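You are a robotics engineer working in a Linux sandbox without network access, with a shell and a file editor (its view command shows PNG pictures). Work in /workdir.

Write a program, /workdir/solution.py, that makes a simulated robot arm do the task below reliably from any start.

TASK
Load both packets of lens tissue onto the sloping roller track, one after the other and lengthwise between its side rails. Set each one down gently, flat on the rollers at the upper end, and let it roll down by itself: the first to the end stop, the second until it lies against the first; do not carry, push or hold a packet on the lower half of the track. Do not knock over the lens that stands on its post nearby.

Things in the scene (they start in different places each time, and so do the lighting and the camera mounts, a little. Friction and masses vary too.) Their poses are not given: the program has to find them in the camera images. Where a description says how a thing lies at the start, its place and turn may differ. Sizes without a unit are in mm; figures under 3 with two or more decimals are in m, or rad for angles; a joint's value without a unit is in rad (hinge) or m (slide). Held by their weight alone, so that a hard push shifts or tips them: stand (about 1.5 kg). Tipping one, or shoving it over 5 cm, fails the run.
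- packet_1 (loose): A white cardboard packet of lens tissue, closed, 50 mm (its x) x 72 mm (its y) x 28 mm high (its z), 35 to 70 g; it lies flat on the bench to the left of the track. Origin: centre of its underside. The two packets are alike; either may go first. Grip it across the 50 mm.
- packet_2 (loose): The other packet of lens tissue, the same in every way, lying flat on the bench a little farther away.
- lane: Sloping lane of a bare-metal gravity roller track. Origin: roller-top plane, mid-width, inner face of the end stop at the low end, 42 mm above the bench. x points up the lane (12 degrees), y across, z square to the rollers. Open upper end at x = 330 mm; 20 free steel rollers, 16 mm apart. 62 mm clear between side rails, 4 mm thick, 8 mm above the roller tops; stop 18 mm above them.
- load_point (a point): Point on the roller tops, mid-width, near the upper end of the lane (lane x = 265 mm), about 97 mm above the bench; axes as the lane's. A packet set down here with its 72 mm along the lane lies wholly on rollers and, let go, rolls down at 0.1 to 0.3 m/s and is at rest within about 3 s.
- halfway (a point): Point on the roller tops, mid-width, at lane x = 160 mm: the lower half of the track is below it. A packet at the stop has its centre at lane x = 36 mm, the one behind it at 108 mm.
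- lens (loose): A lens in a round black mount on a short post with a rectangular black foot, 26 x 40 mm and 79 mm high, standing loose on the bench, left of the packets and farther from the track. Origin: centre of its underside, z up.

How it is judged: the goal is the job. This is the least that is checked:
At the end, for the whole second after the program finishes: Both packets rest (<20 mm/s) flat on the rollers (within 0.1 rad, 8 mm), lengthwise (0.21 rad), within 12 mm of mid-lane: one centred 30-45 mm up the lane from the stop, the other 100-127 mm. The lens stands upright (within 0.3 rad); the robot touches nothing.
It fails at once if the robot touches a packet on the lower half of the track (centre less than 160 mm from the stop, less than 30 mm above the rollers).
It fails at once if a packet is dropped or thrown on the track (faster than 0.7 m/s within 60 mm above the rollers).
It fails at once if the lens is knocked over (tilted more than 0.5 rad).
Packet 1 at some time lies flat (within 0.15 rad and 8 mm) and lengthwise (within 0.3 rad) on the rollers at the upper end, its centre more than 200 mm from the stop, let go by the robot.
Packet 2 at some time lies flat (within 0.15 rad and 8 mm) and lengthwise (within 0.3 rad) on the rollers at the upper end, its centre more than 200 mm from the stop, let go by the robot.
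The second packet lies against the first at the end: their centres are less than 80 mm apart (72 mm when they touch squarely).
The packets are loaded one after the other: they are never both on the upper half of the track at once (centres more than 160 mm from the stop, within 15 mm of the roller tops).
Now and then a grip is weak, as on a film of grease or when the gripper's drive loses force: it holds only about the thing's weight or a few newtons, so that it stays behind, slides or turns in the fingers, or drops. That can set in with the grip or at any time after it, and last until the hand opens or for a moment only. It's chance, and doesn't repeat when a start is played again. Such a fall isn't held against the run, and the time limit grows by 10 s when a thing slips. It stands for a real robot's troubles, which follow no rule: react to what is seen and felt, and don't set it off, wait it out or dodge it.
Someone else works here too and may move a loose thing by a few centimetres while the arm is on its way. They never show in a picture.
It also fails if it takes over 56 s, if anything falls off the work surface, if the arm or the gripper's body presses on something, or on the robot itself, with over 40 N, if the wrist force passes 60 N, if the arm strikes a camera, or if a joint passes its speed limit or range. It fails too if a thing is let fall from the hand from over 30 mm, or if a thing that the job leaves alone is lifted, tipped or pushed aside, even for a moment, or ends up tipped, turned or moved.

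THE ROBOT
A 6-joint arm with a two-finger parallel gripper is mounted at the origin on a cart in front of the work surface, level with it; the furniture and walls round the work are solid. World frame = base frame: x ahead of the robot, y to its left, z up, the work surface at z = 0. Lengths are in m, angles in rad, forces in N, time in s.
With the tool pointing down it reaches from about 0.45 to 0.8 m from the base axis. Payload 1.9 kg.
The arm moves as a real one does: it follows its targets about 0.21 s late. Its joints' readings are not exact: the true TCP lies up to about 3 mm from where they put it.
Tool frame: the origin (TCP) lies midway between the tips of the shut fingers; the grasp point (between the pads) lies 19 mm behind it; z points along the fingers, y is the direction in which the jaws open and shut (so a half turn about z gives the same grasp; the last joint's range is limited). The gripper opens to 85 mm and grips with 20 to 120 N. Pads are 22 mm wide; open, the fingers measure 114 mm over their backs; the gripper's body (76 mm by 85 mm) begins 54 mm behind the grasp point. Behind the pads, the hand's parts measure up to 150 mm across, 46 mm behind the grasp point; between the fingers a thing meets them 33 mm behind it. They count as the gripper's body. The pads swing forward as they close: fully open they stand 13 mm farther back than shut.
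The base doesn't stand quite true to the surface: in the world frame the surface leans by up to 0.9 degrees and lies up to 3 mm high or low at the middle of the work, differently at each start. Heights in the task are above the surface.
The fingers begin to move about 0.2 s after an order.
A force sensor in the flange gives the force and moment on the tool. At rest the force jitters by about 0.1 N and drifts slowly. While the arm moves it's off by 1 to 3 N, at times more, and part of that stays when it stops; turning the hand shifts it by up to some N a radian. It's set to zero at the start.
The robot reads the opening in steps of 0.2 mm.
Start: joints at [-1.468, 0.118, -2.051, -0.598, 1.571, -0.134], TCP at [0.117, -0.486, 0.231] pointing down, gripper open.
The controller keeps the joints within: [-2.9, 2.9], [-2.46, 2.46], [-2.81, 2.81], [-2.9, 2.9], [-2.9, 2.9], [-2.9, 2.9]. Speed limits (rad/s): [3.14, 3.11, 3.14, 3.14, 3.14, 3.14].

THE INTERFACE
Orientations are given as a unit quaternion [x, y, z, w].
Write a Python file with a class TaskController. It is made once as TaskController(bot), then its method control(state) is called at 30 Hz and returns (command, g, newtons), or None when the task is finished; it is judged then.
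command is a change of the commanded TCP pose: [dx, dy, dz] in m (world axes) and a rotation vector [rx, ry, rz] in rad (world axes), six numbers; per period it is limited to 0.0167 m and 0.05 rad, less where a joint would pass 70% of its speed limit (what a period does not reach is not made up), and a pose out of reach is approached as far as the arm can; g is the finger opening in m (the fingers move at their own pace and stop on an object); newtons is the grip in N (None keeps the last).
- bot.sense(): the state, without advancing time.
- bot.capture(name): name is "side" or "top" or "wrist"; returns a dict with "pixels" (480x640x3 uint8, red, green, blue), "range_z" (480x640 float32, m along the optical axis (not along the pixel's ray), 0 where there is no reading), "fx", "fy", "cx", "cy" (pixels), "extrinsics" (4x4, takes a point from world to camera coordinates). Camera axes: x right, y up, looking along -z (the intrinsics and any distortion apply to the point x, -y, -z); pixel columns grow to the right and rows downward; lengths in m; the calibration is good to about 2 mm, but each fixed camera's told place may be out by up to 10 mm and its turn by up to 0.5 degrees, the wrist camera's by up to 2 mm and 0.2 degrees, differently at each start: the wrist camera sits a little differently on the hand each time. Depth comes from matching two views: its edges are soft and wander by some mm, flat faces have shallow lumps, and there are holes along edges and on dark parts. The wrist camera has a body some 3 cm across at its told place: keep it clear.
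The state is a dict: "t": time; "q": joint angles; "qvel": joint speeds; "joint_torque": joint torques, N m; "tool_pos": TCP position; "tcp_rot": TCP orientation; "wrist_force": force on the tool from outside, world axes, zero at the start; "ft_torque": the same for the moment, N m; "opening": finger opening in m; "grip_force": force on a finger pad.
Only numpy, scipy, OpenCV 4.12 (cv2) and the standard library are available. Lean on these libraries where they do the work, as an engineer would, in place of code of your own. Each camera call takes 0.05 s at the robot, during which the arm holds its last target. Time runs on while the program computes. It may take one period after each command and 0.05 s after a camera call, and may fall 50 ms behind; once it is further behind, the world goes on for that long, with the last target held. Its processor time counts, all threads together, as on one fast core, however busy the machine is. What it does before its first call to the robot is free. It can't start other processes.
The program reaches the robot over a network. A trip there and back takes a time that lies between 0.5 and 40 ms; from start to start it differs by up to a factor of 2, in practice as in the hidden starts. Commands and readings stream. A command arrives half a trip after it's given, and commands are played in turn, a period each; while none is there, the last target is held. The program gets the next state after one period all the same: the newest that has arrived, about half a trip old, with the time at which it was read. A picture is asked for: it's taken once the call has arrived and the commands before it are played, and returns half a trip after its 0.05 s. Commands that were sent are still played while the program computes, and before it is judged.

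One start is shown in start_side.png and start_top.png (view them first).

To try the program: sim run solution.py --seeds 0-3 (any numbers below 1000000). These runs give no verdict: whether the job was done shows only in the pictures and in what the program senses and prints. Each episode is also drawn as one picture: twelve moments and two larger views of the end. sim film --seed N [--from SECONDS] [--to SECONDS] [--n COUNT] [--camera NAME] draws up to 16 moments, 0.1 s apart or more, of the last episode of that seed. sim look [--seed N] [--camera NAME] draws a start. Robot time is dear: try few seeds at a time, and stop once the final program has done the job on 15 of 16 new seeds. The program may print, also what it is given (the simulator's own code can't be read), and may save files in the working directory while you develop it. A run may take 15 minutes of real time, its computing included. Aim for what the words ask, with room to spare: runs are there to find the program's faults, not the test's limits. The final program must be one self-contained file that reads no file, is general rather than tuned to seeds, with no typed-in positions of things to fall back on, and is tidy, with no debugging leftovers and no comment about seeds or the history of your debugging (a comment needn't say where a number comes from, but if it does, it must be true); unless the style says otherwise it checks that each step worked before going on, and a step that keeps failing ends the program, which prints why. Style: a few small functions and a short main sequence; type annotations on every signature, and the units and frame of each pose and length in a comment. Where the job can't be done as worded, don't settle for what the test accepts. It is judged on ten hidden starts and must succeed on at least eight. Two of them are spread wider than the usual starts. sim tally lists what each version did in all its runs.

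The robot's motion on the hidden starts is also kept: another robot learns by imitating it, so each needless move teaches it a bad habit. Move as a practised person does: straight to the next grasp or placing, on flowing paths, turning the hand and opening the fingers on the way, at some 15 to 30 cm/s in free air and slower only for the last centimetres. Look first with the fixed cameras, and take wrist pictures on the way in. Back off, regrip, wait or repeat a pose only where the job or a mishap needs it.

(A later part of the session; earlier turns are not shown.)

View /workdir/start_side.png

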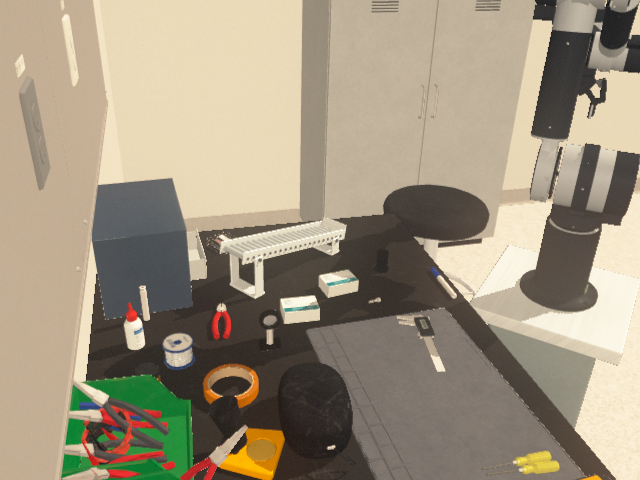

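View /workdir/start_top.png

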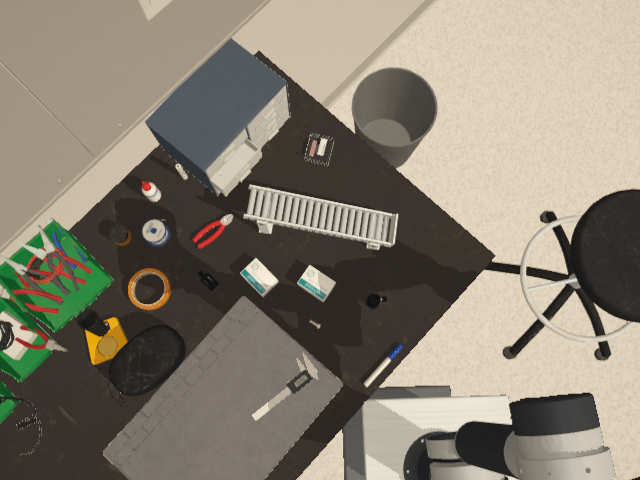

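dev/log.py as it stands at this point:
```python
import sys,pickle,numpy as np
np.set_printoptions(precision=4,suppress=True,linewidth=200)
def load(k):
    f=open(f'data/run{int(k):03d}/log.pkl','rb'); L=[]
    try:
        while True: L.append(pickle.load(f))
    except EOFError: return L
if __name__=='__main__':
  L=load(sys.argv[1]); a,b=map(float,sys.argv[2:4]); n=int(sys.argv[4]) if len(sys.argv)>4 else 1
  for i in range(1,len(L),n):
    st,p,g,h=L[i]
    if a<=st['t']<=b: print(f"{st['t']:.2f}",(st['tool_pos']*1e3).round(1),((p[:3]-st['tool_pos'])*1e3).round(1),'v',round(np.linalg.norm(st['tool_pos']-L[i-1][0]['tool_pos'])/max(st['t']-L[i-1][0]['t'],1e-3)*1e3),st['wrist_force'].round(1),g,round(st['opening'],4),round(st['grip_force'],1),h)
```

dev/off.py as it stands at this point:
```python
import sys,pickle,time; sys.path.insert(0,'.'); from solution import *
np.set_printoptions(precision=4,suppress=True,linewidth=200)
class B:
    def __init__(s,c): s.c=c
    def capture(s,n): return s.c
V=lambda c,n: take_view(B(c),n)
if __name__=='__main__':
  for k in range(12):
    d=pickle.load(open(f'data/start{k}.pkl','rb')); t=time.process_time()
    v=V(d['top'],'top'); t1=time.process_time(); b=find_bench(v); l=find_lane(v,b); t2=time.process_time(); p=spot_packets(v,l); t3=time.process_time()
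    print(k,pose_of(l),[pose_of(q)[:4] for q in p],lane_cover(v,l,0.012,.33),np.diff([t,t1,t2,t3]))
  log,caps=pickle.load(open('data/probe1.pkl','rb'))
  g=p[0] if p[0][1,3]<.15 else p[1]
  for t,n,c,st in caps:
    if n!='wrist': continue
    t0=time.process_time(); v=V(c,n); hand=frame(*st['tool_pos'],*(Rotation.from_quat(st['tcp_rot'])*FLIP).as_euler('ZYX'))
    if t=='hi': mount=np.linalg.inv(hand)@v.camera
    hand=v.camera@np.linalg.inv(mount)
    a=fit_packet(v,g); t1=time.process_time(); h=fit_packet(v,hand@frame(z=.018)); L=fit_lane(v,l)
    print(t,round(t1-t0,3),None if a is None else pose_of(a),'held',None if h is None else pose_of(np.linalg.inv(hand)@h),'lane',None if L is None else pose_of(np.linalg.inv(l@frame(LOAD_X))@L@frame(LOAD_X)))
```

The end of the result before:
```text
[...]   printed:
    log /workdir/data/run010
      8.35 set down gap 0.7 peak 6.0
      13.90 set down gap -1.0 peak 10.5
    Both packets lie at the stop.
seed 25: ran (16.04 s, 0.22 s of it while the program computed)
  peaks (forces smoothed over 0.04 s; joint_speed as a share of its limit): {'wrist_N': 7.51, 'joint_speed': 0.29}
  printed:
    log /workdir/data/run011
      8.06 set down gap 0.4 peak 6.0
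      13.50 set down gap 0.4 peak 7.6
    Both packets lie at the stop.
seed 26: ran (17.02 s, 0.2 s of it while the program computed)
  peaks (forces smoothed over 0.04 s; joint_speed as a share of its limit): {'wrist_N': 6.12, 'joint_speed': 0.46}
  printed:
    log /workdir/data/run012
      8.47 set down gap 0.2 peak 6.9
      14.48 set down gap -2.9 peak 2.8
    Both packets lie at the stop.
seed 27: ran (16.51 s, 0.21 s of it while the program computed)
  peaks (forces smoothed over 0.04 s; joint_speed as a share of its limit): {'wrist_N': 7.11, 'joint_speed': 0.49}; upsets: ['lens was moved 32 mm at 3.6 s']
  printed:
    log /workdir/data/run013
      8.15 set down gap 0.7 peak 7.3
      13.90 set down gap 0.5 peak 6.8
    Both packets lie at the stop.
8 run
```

```bash
cd /workdir; python3 dev/log.py 6 4.5 7; echo; python3 dev/log.py 8 12 14.5 2; echo;  python3 dev/log.py 12 12.3 14.6 2; echo; python3 dev/log.py 10 12.3 14 2; cat /tmp/bash_jobs.*/*/stdout | grep -c xx
```

```bash
cd /workdir; cat > dev/off3.py <<'E'
import sys,glob; sys.path.insert(0,'dev'); from off import *
for r in sys.argv[1:]:
    cs=[pickle.load(open(f,'rb')) for f in sorted(glob.glob(f'data/run{int(r):03d}/c*.pkl'))]
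    st=cs[0][2]; H=frame(*st['tool_pos'],*(Rotation.from_quat(st['tcp_rot'])*FLIP).as_euler('ZYX')); mount=np.linalg.inv(H)@V(cs[0][1],'wrist').camera
    v=V(cs[1][1],'top'); l=l0=find_lane(v,find_bench(v)); print('run',r)
    for i,(n,c,st) in enumerate(cs):
        if n!='wrist' or i==0: continue
        v=V(c,n); h=v.camera@np.linalg.inv(mount)
        if st['opening']<.06:
            L=fit_lane(v,l); p=fit_packet(v,h@frame(z=.018)); l=l if L is None else L
            print(i,round(st['t'],2),'hand',local(h[:3,3],l).round(3),'lane',None if L is None else (pose_of(np.linalg.inv(l0@frame(LOAD_X))@L@frame(LOAD_X))[1:4]*1e3).round(1),'hold',None if p is None else (pose_of(np.linalg.inv(h)@p)*1e3).round(1))
        elif i>10: print(i,round(st['t'],2),'queue',queue_end(v,l))
E
OMP_NUM_THREADS=1 python3 dev/off3.py 6 7 8 9 10 11 12 13
```

```text
4.52 [425.3 205.8  42.7] [ -1.8  -1.6 -21. ] v 69 [-0.9  0.8  0.8] 0.07 0.07 0.0 False
4.55 [425.2 205.7  40.3] [ -1.8  -1.6 -21. ] v 70 [-1.3  0.2  0.7] 0.07 0.07 0.0 False
4.58 [425.1 205.7  38. ] [ -1.8  -1.6 -21. ] v 70 [-1.8  0.7  0.6] 0.07 0.07 0.0 False
4.62 [425.  205.6  35.7] [ -1.7  -1.6 -20.5] v 70 [-1.9  0.6  0.7] 0.07 0.07 0.0 False
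4.65 [424.9 205.6  33.4] [ -1.6  -1.6 -19.3] v 70 [-2.   1.1  0.3] 0.07 0.07 0.0 False
4.68 [424.9 205.6  31.1] [ -1.6  -1.6 -17.4] v 69 [-1.5  1.2 -0.1] 0.07 0.07 0.0 False
4.72 [424.8 205.5  28.7] [ -1.5  -1.6 -15.1] v 69 [-2.2  1.   0.2] 0.03 0.07 0.0 False
4.82 [424.2 205.2  22. ] [-1.  -1.2 -8.3] v 68 [-0.5  0.5  0.1] 0.03 0.07 0.0 False
4.85 [423.9 205.   20.1] [-0.6 -1.1 -6.4] v 58 [-0.9  0.3  0.2] 0.03 0.07 0.0 False
4.88 [423.6 204.9  18.5] [-0.3 -0.9 -4.9] v 48 [-0.9  0.9  0.2] 0.03 0.07 0.0 False
4.92 [423.4 204.8  17.4] [-0.1 -0.8 -3.7] v 35 [-1.4  1.2  0.7] 0.03 0.07 0.0 False
4.95 [423.3 204.7  16.6] [-0.  -0.7 -2.9] v 24 [-1.1  1.   0.5] 0.03 0.07 0.0 False
4.98 [423.2 204.7  16. ] [ 0.  -0.7 -2.4] v 16 [-1.2  1.   0.7] 0.03 0.07 0.0 False
5.02 [423.3 204.6  15.7] [ 0.  -0.7 -2. ] v 10 [-1.2  0.9  0.2] 0.03 0.0686 0.0 False
5.05 [423.3 204.6  15.5] [-0.  -0.7 -1.8] v 6 [-1.4  1.   0.4] 0.03 0.0643 0.0 False
5.08 [423.3 204.6  15.3] [-0.1 -0.7 -1.7] v 5 [-1.2  0.6  0.3] 0.03 0.0595 0.0 False
5.12 [423.3 204.6  15.2] [-0.1 -0.7 -1.6] v 4 [-1.5  0.5  0.5] 0.03 0.0545 0.0 False
5.15 [423.4 204.6  15.2] [-1.2 -0.7  4.8] v 2 [-6.3 -2.3 20.5] 0.03 0.0497 18.1 True
5.18 [423.7 204.7  15.4] [-1.5 -0.8  4.6] v 11 [-1.6  0.2  0.3] 0.03 0.0495 25.8 True
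5.22 [423.6 204.7  15.3] [-1.5 -0.8  4.6] v 2 [-1.9  0.1  6.3] 0.03 0.0495 26.4 True
5.25 [423.6 204.7  15.3] [-1.5 -0.8  4.6] v 0 [-0.4  0.6  6.6] 0.03 0.0495 26.5 True
5.28 [423.5 204.6  15.4] [-1.3 -0.8  4.6] v 5 [-0.6  0.6  1.5] 0.03 0.0495 26.0 True
5.32 [423.2 204.5  15.7] [-1.  -0.6  4.3] v 14 [-1.2  0.5 -0.2] 0.03 0.0495 25.9 True
5.35 [422.7 204.4  16.2] [-0.5 -0.5  3.8] v 21 [-1.1 -0.1 -0.4] 0.03 0.0495 25.9 True
5.38 [422.2 204.2  16.7] [-0.  -0.3  3.3] v 22 [-1.6  0.2 -0.4] 0.03 0.0495 25.9 True
5.42 [421.9 204.1  17.3] [ 0.3 -0.2  3.9] v 21 [-1.2  0.4 -0.1] 0.03 0.0495 25.9 True
5.45 [421.8 204.1  18. ] [ 0.4 -0.2  4.5] v 20 [-1.6  0.6 -0.3] 0.03 0.0495 25.9 True
5.48 [421.9 204.1  18.7] [ 0.3 -0.2  5.2] v 19 [-0.9  1.2 -0.7] 0.03 0.0495 25.9 True
5.52 [422.  204.1  19.2] [ 0.3 -0.2  7.2] v 16 [-1.4  0.8 -0.8] 0.03 0.0495 25.9 True
5.55 [422.  204.1  19.7] [ 0.3 -0.2 10.1] v 14 [-1.5  0.7 -0.9] 0.03 0.0495 25.9 True
5.58 [421.9 204.1  20.2] [ 0.4 -0.1 13.8] v 16 [-1.2  1.  -0.6] 0.03 0.0495 25.9 True
5.62 [421.8 204.1  20.8] [ 0.5  0.  18.3] v 19 [-1.2  0.8 -1. ] 0.03 0.0495 25.9 True
5.65 [421.7 204.   21.7] [ 0.7  0.2 23.1] v 28 [-1.5  1.  -1.2] 0.03 0.0495 25.9 True
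5.68 [421.6 203.9  23. ] [ 0.9  0.3 28.4] v 39 [-1.4  1.1 -1.4] 0.03 0.0495 25.9 True
5.72 [421.5 203.9  24.9] [ 1.   0.4 34. ] v 56 [-1.3  0.7 -1.6] 0.03 0.0495 25.9 True
5.75 [421.4 203.8  27.4] [ 1.2  0.5 39.6] v 75 [-1.   0.5 -1.9] 0.03 0.0495 25.9 True
5.78 [421.4 203.8  30.5] [ 1.2  0.6 45.3] v 95 [-0.6  0.  -2. ] 0.03 0.0495 25.9 True
5.82 [421.4 203.8  34.4] [ 1.4  0.7 50.5] v 114 [-0.5  0.1 -1.4] 0.03 0.0495 25.9 True
5.85 [421.3 203.8  38.8] [ 1.6  0.8 55. ] v 134 [-0.8 -0.1 -1.8] 0.03 0.0495 25.9 True
5.88 [420.9 203.7  43.8] [ 2.1  1.  59. ] v 151 [-0.7  0.5 -1.6] 0.03 0.0495 25.9 True
5.92 [420.3 203.5  49.4] [ 2.8  1.3 62.4] v 169 [-1.9  0.2 -1.8] 0.03 0.0495 25.9 True
5.95 [419.8 203.3  55.7] [ 3.4  1.6 65.1] v 188 [-2.1  0.1 -1. ] 0.03 0.0495 25.9 True
5.98 [419.7 203.3  62.7] [ 3.6  1.7 67.1] v 211 [-2.1  0.3 -1.6] 0.03 0.0495 25.9 True
6.02 [419.9 203.4  70.4] [ 3.5  1.7 67.8] v 231 [-2.1  0.  -1.1] 0.03 0.0495 25.9 True
6.05 [420.3 203.5  78.6] [ 3.2  1.7 67.3] v 246 [-2.5 -0.3 -1.8] 0.03 0.0495 25.9 True
6.08 [420.8 203.6  87.1] [ 2.8  1.6 65.7] v 255 [-1.6  1.1 -0.7] 0.03 0.0495 25.9 True
6.12 [421.2 203.8  95.7] [ 2.5  1.5 63.2] v 259 [-1.9  1.  -0.8] 0.03 0.0495 25.9 True
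6.15 [421.7 203.9 104.4] [ 2.2  1.5 59.8] v 262 [-2.1  0.9 -0.5] 0.03 0.0495 25.9 True
6.18 [422.  204.1 113. ] [ 1.9  1.4 55.8] v 259 [-2.2  1.7 -1.3] 0.03 0.0495 25.9 True
6.22 [422.4 204.2 121.5] [ 1.6  1.3 51.1] v 253 [-1.9  0.8 -0.7] 0.03 0.0495 25.9 True
6.25 [422.7 204.3 129.6] [ 1.4  1.3 46.1] v 243 [-2.4  0.2 -0.8] 0.03 0.0495 25.9 True
6.28 [422.9 204.3 137.2] [ 1.2  1.2 40.7] v 229 [-1.6  0.5 -0.6] 0.03 0.0495 25.9 True
6.32 [423.1 204.4 144.2] [ 1.1  1.2 35.1] v 211 [-2.2 -0.1 -0.5] 0.03 0.0495 25.9 True
6.35 [423.3 204.4 150.7] [ 1.1  1.2 29.3] v 193 [-1.1  0.5 -0.7] 0.03 0.0495 25.9 True
6.38 [423.3 204.5 156.4] [ 1.1  1.1 23.3] v 171 [-1.5  0.7 -0.6] 0.03 0.0495 25.9 True
6.42 [423.4 204.5 161.4] [ 1.1  1.1 17.1] v 150 [-1.7  1.  -0.7] 0.03 0.0495 25.9 True
6.45 [423.4 204.5 165.6] [ 1.2  1.1 10.9] v 128 [-1.6  0.5 -0.3] 0.03 0.0495 25.9 True
6.48 [423.4 204.5 169.1] [1.2 1.1 4.7] v 106 [-1.1  0.2  0. ] 0.03 0.0492 30.1 True
6.52 [423.4 204.5 171.9] [ 1.2  1.1 -1.6] v 82 [-1.1  0.3 -0. ] 0.03 0.0492 28.0 True
6.55 [423.4 204.5 173.8] [ 1.2  1.  -7.9] v 59 [-1.   0.  -0.7] 0.03 0.0497 10.1 True
6.58 [423.6 204.5 175. ] [  1.1   0.9 -14.1] v 34 [-1.1  1.2 -0.9] 0.03 0.0499 6.4 True
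6.62 [423.7 204.6 175.3] [  0.9   0.8 -20.2] v 12 [-1.   0.7 -0.9] 0.03 0.0499 5.6 True
6.65 [423.7 204.6 175.1] [  0.9   0.8 -26.6] v 7 [-1.5  0.3 -0.2] 0.03 0.0499 5.3 True
6.68 [424.  204.7 174.4] [  0.5   0.6 -33.3] v 23 [-2.1  0.5 -0.1] 0.03 0.0499 5.1 True
6.72 [425.  205.  173.3] [ -0.5   0.2 -40.5] v 44 [-1.8  0.1  0.6] 0.03 0.0499 4.6 True
6.75 [426.  205.3 171.3] [ -1.5  -0.2 -47.3] v 68 [-2.   0.5  1.5] 0.03 0.0499 3.7 True
6.78 [426.5 205.5 168. ] [ -2.2  -0.5 -53. ] v 101 [-1.9  0.1  1.7] 0.03 0.0497 0.0 True
6.82 [426.7 205.6 163.5] [ -2.4  -0.6 -57.5] v 134 [-1.5  0.5  1.2] 0.03 0.0447 0.0 True
6.85 [426.8 205.6 158.1] [ -2.5  -0.6 -52.1] v 162 [-1.2  0.8  1.4] 0.07 0.0397 0.0 False
6.88 [426.8 205.6 151.9] [ -2.5  -0.7 -45.9] v 186 [-0.7  1.   1.2] 0.07 0.0344 0.0 False
6.92 [426.8 205.6 145.1] [ -2.6  -0.7 -39.1] v 205 [-1.5  1.3  0.4] 0.07 0.0306 0.0 False
6.95 [426.7 205.5 137.7] [ -2.4  -0.6 -31.7] v 222 [-1.4  0.9  0. ] 0.07 0.0301 0.0 False
6.98 [426.1 205.4 130.4] [ -1.8  -0.4 -24.4] v 221 [-0.8  1.4 -1.3] 0.07 0.0301 0.0 False

12.00 [476.  255.8 169.4] [ 46.9 -12.5 -12.2] v 183 [ 2.2  1.  -0.5] 0.03 0.0497 14.2 True
12.07 [487.1 252.9 168.9] [ 44.4 -10.1 -21. ] v 175 [ 1.5  1.1 -0. ] 0.03 0.0497 14.2 True
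12.13 [499.3 250.2 166.5] [ 37.1  -6.6 -29.4] v 194 [2.2 1.7 0.6] 0.03 0.0497 14.2 True
12.20 [511.  248.2 161.7] [ 26.9  -3.2 -33.5] v 191 [2.8 1.9 1.3] 0.03 0.0497 14.2 True
12.27 [519.6 246.7 153.2] [ 18.5  -0.6 -31. ] v 180 [ 2.9  1.1 -0.6] 0.03 0.0497 14.2 True
12.40 [529.7 246.6 135.3] [  8.4   0.5 -17.5] v 148 [2.5 1.4 0. ] 0.03 0.0497 14.2 True
12.47 [531.5 247.  128.7] [  6.5   0.9 -15.3] v 92 [ 1.5  1.6 -0.7] 0.03 0.0497 14.2 True
12.53 [533.5 247.5 124.7] [  4.6   1.3 -15.7] v 61 [1.7 1.3 0. ] 0.03 0.0497 14.2 True
12.60 [535.2 248.  121.4] [  2.8   1.7 -16.5] v 57 [2.4 1.5 0.2] 0.03 0.0497 14.2 True
12.67 [536.4 248.4 117.5] [  1.6   1.6 -14.4] v 63 [2.3 1.4 0.3] 0.03 0.0497 14.2 True
12.73 [537.  248.7 113.2] [  1.    1.4 -10.5] v 66 [ 2.5  1.9 -0. ] 0.03 0.0497 14.2 True
12.80 [537.4 249.  109.2] [ 0.6  1.2 -6.8] v 58 [ 2.4  1.6 -0.3] 0.03 0.0497 14.2 True
12.87 [537.6 249.1 106.3] [ 0.4  1.1 -4.4] v 38 [ 2.   2.1 -0.2] 0.03 0.0497 14.2 True
12.93 [537.9 249.2 104.8] [ 0.1  1.1 -3.2] v 20 [ 2.2  1.9 -0.2] 0.03 0.0497 14.2 True
13.00 [538.2 249.4 104. ] [-0.1  1.1 -2.8] v 11 [1.8 1.8 0.2] 0.03 0.0497 14.2 True
13.07 [538.4 249.4 103.5] [-0.4  1.1 -2.7] v 8 [ 2.1  1.6 -0.1] 0.03 0.0497 14.2 True
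13.13 [538.5 249.5 103.1] [-0.5  1.1 -2.6] v 7 [1.9 1.7 0.1] 0.03 0.0497 14.2 True
13.20 [538.6 249.5 102.6] [-0.6  1.2 -2.6] v 7 [2.  1.7 0.3] 0.03 0.0497 14.2 True
13.27 [538.7 249.5 102.2] [-0.7  1.2 -2.5] v 7 [2.1 1.8 0.2] 0.03 0.0497 14.2 True
13.33 [538.7 249.6 101.7] [-0.8  1.3 -2.4] v 6 [1.7 2.1 0.5] 0.03 0.0497 14.2 True
13.40 [538.9 249.6 101.4] [-0.9  1.3 -2.6] v 4 [1.8 1.7 1.8] 0.03 0.0497 14.2 True
13.47 [539.  249.7 101.1] [-1.   1.4 -2.6] v 6 [2.  1.4 1.4] 0.03 0.0497 14.2 True
13.53 [539.  249.7 100.7] [-1.   1.4 -2.6] v 7 [1.7 1.3 2. ] 0.03 0.0497 14.2 True
13.60 [539.1 249.7 100.3] [-1.1  1.5 -2.6] v 6 [1.8 1.3 1.8] 0.03 0.0497 14.2 True
13.67 [539.1 249.7  99.9] [-1.2  1.6 -2.5] v 6 [1.5 1.4 2.2] 0.03 0.0497 14.2 True
13.73 [539.2 249.7  99.5] [-1.2  1.7 -2.5] v 6 [1.9 1.6 1.9] 0.03 0.0497 14.2 True
13.80 [539.1 250.   99.1] [-1.2  1.4 -2.4] v 7 [1.8 1.5 1.6] 0.03 0.0497 14.2 True
13.87 [539.1 250.3  98.8] [-1.1  1.1 -2. ] v 7 [2.2 1.7 2. ] 0.03 0.0497 14.2 True
13.93 [539.  250.6  98.4] [-1.   0.8 -1.7] v 7 [2.4 1.7 1.9] 0.03 0.0497 14.2 True
14.00 [538.9 250.9  98.2] [-0.9  0.5 -1.4] v 6 [2.1 1.2 1.9] 0.03 0.0497 14.2 True
14.07 [538.8 251.1  98.1] [-0.8 -0.   0.3] v 3 [2.3 1.3 1.6] 0.03 0.0497 14.2 True
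14.13 [538.8 251.2  98. ] [-0.8 -0.1  0.4] v 2 [2.4 1.2 2.2] 0.07 0.0497 14.2 False
14.20 [538.8 251.2  98.1] [-0.8 -0.2  0.3] v 1 [2.  0.6 4.9] 0.07 0.0495 29.9 False
14.27 [538.8 251.2  98.1] [-0.8 -0.2  0.3] v 0 [2.  0.7 5.3] 0.07 0.0495 29.9 False
14.33 [538.6 251.2  97.8] [-0.6 -0.1  0.6] v 9 [1.7 2.1 0.1] 0.07 0.0518 0.0 False
14.40 [538.1 251.1  97.5] [-0.1 -0.3  2.4] v 9 [1.7 1.2 0.8] 0.07 0.0613 0.0 False
14.47 [537.7 251.   97.2] [ 0.3 -1.1  7.1] v 6 [2.2 1.6 0.4] 0.07 0.0695 0.0 False

12.32 [506.  327.8 160.8] [ 36.5 -11.8 -24.4] v 196 [-1.6  0.6 -0.8] 0.03 0.0492 27.3 True
12.38 [518.  324.4 158.1] [ 25.5  -7.4 -29. ] v 188 [-1.1  0.3 -1.5] 0.03 0.0492 27.3 True
12.45 [527.6 321.7 152.8] [ 16.   -3.7 -28.6] v 163 [-0.3  0.2  1. ] 0.03 0.0492 27.3 True
12.58 [536.8 319.1 137.7] [  7.1  -0.2 -17.8] v 111 [-0.8 -0.5  0.2] 0.03 0.0492 27.3 True
12.65 [539.  319.  132.4] [  5.2   1.  -16.8] v 78 [-1.1  0.1 -0.2] 0.03 0.0492 27.3 True
12.72 [540.7 319.1 128.4] [  3.7   1.9 -17.2] v 62 [-1.2  0.2  0.3] 0.03 0.0492 27.3 True
12.78 [542.  319.5 124.6] [  2.6   2.2 -16.6] v 62 [-1.4  0.9  0.1] 0.03 0.0492 27.3 True
12.85 [543.  319.9 120.4] [  1.6   1.9 -13.1] v 67 [-0.9 -0.  -0.8] 0.03 0.0492 27.3 True
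12.92 [543.7 320.2 115.9] [ 0.9  1.8 -9. ] v 67 [-0.6  0.2 -0.9] 0.03 0.0492 27.3 True
12.98 [544.1 320.3 112.2] [ 0.5  1.7 -5.6] v 53 [-0.5  0.8 -0.9] 0.03 0.0492 27.3 True
13.05 [544.4 320.4 109.8] [ 0.2  1.7 -3.6] v 31 [-0.6  0.8 -0.7] 0.03 0.0492 27.3 True
13.12 [544.7 320.5 108.6] [-0.1  1.6 -2.9] v 15 [-0.7  0.9 -0.1] 0.03 0.0492 27.3 True
13.18 [545.  320.6 108. ] [-0.4  1.6 -2.7] v 9 [-0.4  0.6 -0.1] 0.03 0.0492 27.3 True
13.25 [545.2 320.7 107.6] [-0.7  1.6 -2.7] v 7 [-0.5  0.8 -0.1] 0.03 0.0492 27.3 True
13.32 [545.3 320.8 107.1] [-0.8  1.7 -2.6] v 7 [-0.9  0.5 -0.2] 0.03 0.0492 27.3 True
13.38 [545.4 320.9 106.6] [-0.8  1.6 -2.5] v 7 [-1.   0.6  0. ] 0.03 0.0492 27.3 True
13.45 [545.4 320.9 106.1] [-0.9  1.7 -2.4] v 7 [-0.9  0.4 -0.3] 0.03 0.0492 27.3 True
13.52 [545.5 320.9 105.7] [-0.9  1.8 -2.3] v 7 [-0.9  0.5 -0.1] 0.03 0.0492 27.3 True
13.58 [545.5 321.  105.3] [-1.   1.8 -2.3] v 6 [-0.2  0.7  0.4] 0.03 0.0492 27.4 True
13.65 [545.5 321.3 105. ] [-1.   1.6 -2.5] v 6 [-0.6  0.1  2.3] 0.03 0.0492 27.7 True
13.72 [545.5 321.7 104.9] [-1.   1.3 -2.7] v 6 [-0.4 -0.3  2.1] 0.03 0.0492 27.9 True
13.78 [545.4 322.  104.5] [-0.9  1.  -2.8] v 8 [ 0.1 -0.3  2.2] 0.03 0.0492 28.4 True
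13.85 [545.3 322.3 104.1] [-0.8  0.8 -2.7] v 9 [-0.  -0.3  2.5] 0.03 0.0492 28.9 True
13.92 [545.1 322.5 103.6] [-0.6  0.7 -2.4] v 8 [ 0.3 -0.6  2.3] 0.03 0.0492 29.4 True
13.98 [545.1 322.7 103.1] [-0.6  0.5 -2. ] v 7 [ 0.3 -0.4  2.6] 0.03 0.0492 30.0 True
14.05 [545.  322.9 102.7] [-0.5  0.3 -1.6] v 7 [ 0.2 -0.2  2.4] 0.03 0.0492 30.5 True
14.12 [544.9 323.  102.4] [-0.4  0.2 -1.2] v 5 [ 0.9 -0.5  2.6] 0.03 0.0492 30.8 True
14.18 [544.9 323.  102.3] [-0.4 -0.2  0.3] v 2 [ 1.  -0.1  3.2] 0.03 0.0492 31.0 True
14.25 [544.9 323.1 102.2] [-0.4 -0.2  0.3] v 1 [ 0.6 -0.1  2.7] 0.07 0.0492 31.1 False
14.32 [544.9 323.1 102.2] [-0.4 -0.2  0.4] v 0 [ 0.5 -0.   2.3] 0.07 0.0495 28.0 False
14.38 [544.9 323.1 102.2] [-0.4 -0.2  0.4] v 1 [ 0.2 -0.   1.7] 0.07 0.0495 27.4 False
14.45 [544.9 323.1 102.1] [-0.3 -0.2  0.4] v 2 [-0.6  0.6 -0.2] 0.07 0.0508 0.0 False
14.52 [544.8 323.1 102.1] [-0.3 -0.5  2. ] v 2 [-0.2  0.5 -0.2] 0.07 0.06 0.0 False
14.58 [544.9 323.1 102.1] [-0.3 -1.4  6.5] v 1 [-0.2  0.7 -0. ] 0.07 0.0691 0.0 False

12.40 [597.3 270.3 140.4] [  6.    2.2 -17.6] v 111 [ 2.7 -1.2 -0.9] 0.03 0.0495 27.3 True
12.47 [599.5 270.3 135.5] [  4.    3.3 -17.4] v 74 [ 2.6 -1.6 -0.7] 0.03 0.0495 27.3 True
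12.53 [601.1 270.8 131.7] [  2.6   3.9 -18.2] v 60 [ 2.8 -1.2 -0.3] 0.03 0.0495 27.3 True
12.60 [602.4 271.3 127.7] [  1.4   4.  -16.4] v 64 [ 2.7 -1.6 -0. ] 0.03 0.0495 27.3 True
12.67 [603.4 271.5 123.1] [  0.5   3.8 -12.2] v 72 [ 2.6 -1.3 -0.4] 0.03 0.0495 27.3 True
12.73 [603.9 271.7 118.5] [-0.1  3.8 -7.9] v 68 [ 2.9 -2.2 -0.5] 0.03 0.0495 27.3 True
12.80 [604.2 271.7 115. ] [-0.3  3.8 -4.8] v 47 [ 3.7 -1.9 -1. ] 0.03 0.0495 27.3 True
12.87 [604.4 272.2 113.1] [-0.5  3.4 -3.2] v 25 [ 3.1 -1.5 -0.4] 0.03 0.0495 27.3 True
12.93 [604.4 272.9 112.2] [-0.5  2.7 -2.8] v 15 [ 3.  -1.4 -0.5] 0.03 0.0495 27.3 True
13.00 [604.4 273.7 111.7] [-0.5  2.1 -2.7] v 12 [ 3.  -1.7 -0.6] 0.03 0.0495 27.3 True
13.07 [604.4 274.3 111.3] [-0.4  1.6 -2.6] v 11 [ 2.7 -2.1 -0.4] 0.03 0.0495 27.3 True
13.13 [604.2 274.8 110.8] [-0.3  1.2 -2.5] v 10 [ 2.6 -1.6 -0.4] 0.03 0.0497 11.8 True
13.20 [604.1 275.1 110.3] [-0.2  1.  -2.4] v 10 [ 3.1 -1.6 -0.2] 0.03 0.0499 3.4 True
13.27 [604.2 275.3 109.9] [-0.2  0.8 -2.4] v 6 [ 3.2 -2.1  0.6] 0.03 0.0499 3.0 True
13.33 [604.2 275.5 109.5] [-0.2  0.7 -2.4] v 6 [ 2.8 -1.8  0.3] 0.03 0.0499 3.0 True
13.40 [604.2 275.6 109.1] [-0.2  0.7 -2.3] v 7 [ 3.4 -2.2  0.4] 0.03 0.0499 3.0 True
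13.47 [604.1 275.8 108.6] [-0.1  0.6 -2.2] v 7 [ 2.6 -1.8  0.6] 0.03 0.0499 3.0 True
13.53 [604.1 275.9 108.1] [-0.1  0.6 -2.1] v 7 [ 3.  -1.8  0.6] 0.03 0.0499 3.0 True
13.60 [604.2 276.  107.8] [-0.2  0.   0.3] v 4 [-0.4 -4.1 10.1] 0.03 0.0495 30.1 True
13.67 [604.5 276.1 107.9] [-0.5 -0.2  0.2] v 3 [ 1.8 -3.2  4.5] 0.07 0.0495 28.8 False
13.73 [604.5 276.2 107.9] [-0.6 -0.2  0.2] v 0 [ 2.2 -2.7  3.8] 0.07 0.0495 28.7 False
13.80 [604.5 276.2 107.9] [-0.6 -0.2  0.2] v 1 [ 1.9 -2.7  3.8] 0.07 0.0495 28.7 False
13.87 [604.5 276.2 107.8] [-0.5 -0.2  0.3] v 3 [ 3.2 -1.8 -0.2] 0.07 0.0508 0.0 False
13.93 [604.5 276.2 107.8] [-0.6 -0.5  1.8] v 2 [ 2.6 -1.8 -0.4] 0.07 0.0602 0.0 False
14.00 [604.4 276.1 107.7] [-0.8 -1.5  6.5] v 4 [ 2.7 -1.5  0.4] 0.07 0.0691 0.0 False
0
```

```text
run 6
10 11.67 hand [0.211 0.078 0.089] lane [ 12.5 -11.7   7. ] hold [ 0.5 -0.4 17.3 -3.5  0.2  4.2]
11 12.13 hand [0.253 0.009 0.065] lane [ 11.5 -12.4  11. ] hold [ 0.3 -0.3 17.3  5.  -1.2  3.3]
12 14.53 queue None
13 14.99 queue None
15 17.16 hand [0.303 0.092 0.063] lane [ 12.2 -12.3   6.3] hold [ 0.5 -0.5 17.2 10.7  1.9 -1.3]
16 17.62 hand [0.269 0.015 0.058] lane [ 11.8 -12.3   6.7] hold [ 0.3 -0.3 17.1 -6.2  0.2  2. ]
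17 19.93 queue 0.14657193422317505
18 20.26 queue 0.14627164602279663
run 7
5 6.08 hand [0.208 0.09  0.074] lane [ 7.2 -5.9 31.2] hold [  0.1  -0.   17.3 -13.   12.9  -2.5]
6 6.54 hand [0.25  0.011 0.062] lane [ 6.9 -6.1 30.9] hold [  0.5  -0.3  17.2 -18.5  10.3  -3.8]
10 11.28 hand [0.3   0.092 0.055] lane [ 6.9 -5.9 31.9] hold [  0.5  -0.5  18.  -13.8  -0.1  -2.6]
11 11.74 hand [0.27  0.015 0.057] lane [ 6.8 -6.  32.8] hold [ 0.6 -0.5 18.  -0.5  0.3 -1.1]
12 14.04 queue 0.14515554904937744
13 14.37 queue 0.14550882577896118
run 8
5 6.15 hand [0.207 0.092 0.085] lane [  3.2 -11.2  16. ] hold [-0.1 -0.6 17.3 -1.5  2.8  2.7]
6 6.62 hand [0.252 0.014 0.064] lane [  2.4 -11.3  18.1] hold [ -0.4  -0.4  17.3 -12.    2.3   1.2]
10 11.9 hand [0.293 0.09  0.066] lane [  2.4 -11.2  19.2] hold [ 0.2 -0.5 17.6 -9.8  5.   2.2]
11 12.37 hand [0.268 0.015 0.057] lane [  2.2 -11.3  19.5] hold [  0.5  -0.4  17.6 -21.4   4.6   0.9]
12 15.37 queue 0.14499953389167786
13 15.69 queue 0.14486324787139893
run 9
5 6.33 hand [0.203 0.087 0.088] lane [  2.9 -15.3  28.5] hold [-0.  -0.5 17.5 -4.5  2.2 -2.3]
6 6.8 hand [0.252 0.013 0.066] lane [  2.2 -14.9  31.7] hold [ 0.2 -0.6 17.5 -0.9  4.4 -1.5]
10 11.74 hand [0.298 0.086 0.068] lane [  2.1 -15.   36.5] hold [ 0.7 -0.5 17.9  1.8  3.   4.9]
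11 12.21 hand [0.269 0.012 0.059] lane [  2.1 -14.7  35.6] hold [ 0.6 -0.6 17.9 -0.2  4.   2.5]
12 14.55 queue 0.14476758241653442
13 14.88 queue 0.14471322298049927
run 10
5 6.55 hand [0.206 0.076 0.071] lane [-0.2  8.1 17. ] hold [-0.2  1.1 17.3  8.8  2.8  0.9]
6 7.02 hand [0.249 0.009 0.057] lane [-0.1  8.3 18.5] hold [-0.5  1.1 17.2 16.4  3.3 -0.6]
10 11.86 hand [0.299 0.094 0.043] lane [ 0.   7.8 25.3] hold [ 0.   1.3 17.3 -4.3  3.5 -0.9]
11 12.33 hand [0.269 0.013 0.056] lane [-0.3  8.1 24.3] hold [-0.1  1.2 17.2 -0.8  3.  -1.5]
12 14.8 queue 0.14811918139457703
13 15.13 queue 0.14510926604270935
14 15.47 queue 0.14512038230895996
run 11
5 6.22 hand [0.186 0.08  0.073] lane [-0.1  3.5  7.9] hold [  0.4   1.   17.2 -11.2   2.4  -2.3]
6 6.69 hand [0.247 0.01  0.059] lane [-1.2  3.7  7.2] hold [ 0.4  1.  17.2 -4.   2.7 -1.4]
10 11.53 hand [0.294 0.093 0.043] lane [-0.7  3.5 11.5] hold [ 0.7  1.  17.6 -1.5  0.6  1.3]
11 12.0 hand [0.27  0.015 0.055] lane [-1.5  3.7  8.3] hold [ 0.5  0.3 17.5 -4.   0.7  1.5]
12 14.4 queue 0.1456798017024994
13 14.73 queue 0.14609810709953308
run 12
5 6.6 hand [0.213 0.081 0.072] lane [-0.4  7.6 11.5] hold [ 0.5  0.1 16.5 -4.3  1.2 -0.6]
6 7.08 hand [0.251 0.012 0.056] lane [-2.3  7.4 10.6] hold [ 0.7  0.1 16.4 -5.7  2.3 -2.4]
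10 12.05 hand [0.301 0.091 0.041] lane [-0.9  7.3 13.2] hold [ 0.9  0.1 16.9 17.6  0.2  2.3]
11 12.52 hand [0.271 0.015 0.056] lane [-2.3  7.4 12.8] hold [ 0.7  0.3 16.9  9.1 -0.   1.8]
12 15.38 queue 0.14783897995948792
13 15.72 queue 0.14797353744506836
run 13
5 6.35 hand [0.216 0.083 0.087] lane [ 9.8 -9.5  8.5] hold [ 0.3 -1.3 17.3  2.   4.9 -7.2]
6 6.82 hand [0.251 0.01  0.064] lane [ 9.2 -9.2 10.9] hold [ 0.2 -1.5 17.2  2.9  3.2 -6.3]
10 12.03 hand [0.294 0.098 0.063] lane [ 9.4 -9.2 10.4] hold [ 1.1 -1.4 17.8 -1.8  2.1 -1.5]
11 12.5 hand [0.268 0.015 0.057] lane [ 9.5 -9.1 10.2] hold [ 1.1 -1.8 17.7  3.9 -0.1 -1.5]
12 14.87 queue 0.1455114781856537
13 15.2 queue 0.1450510025024414
```

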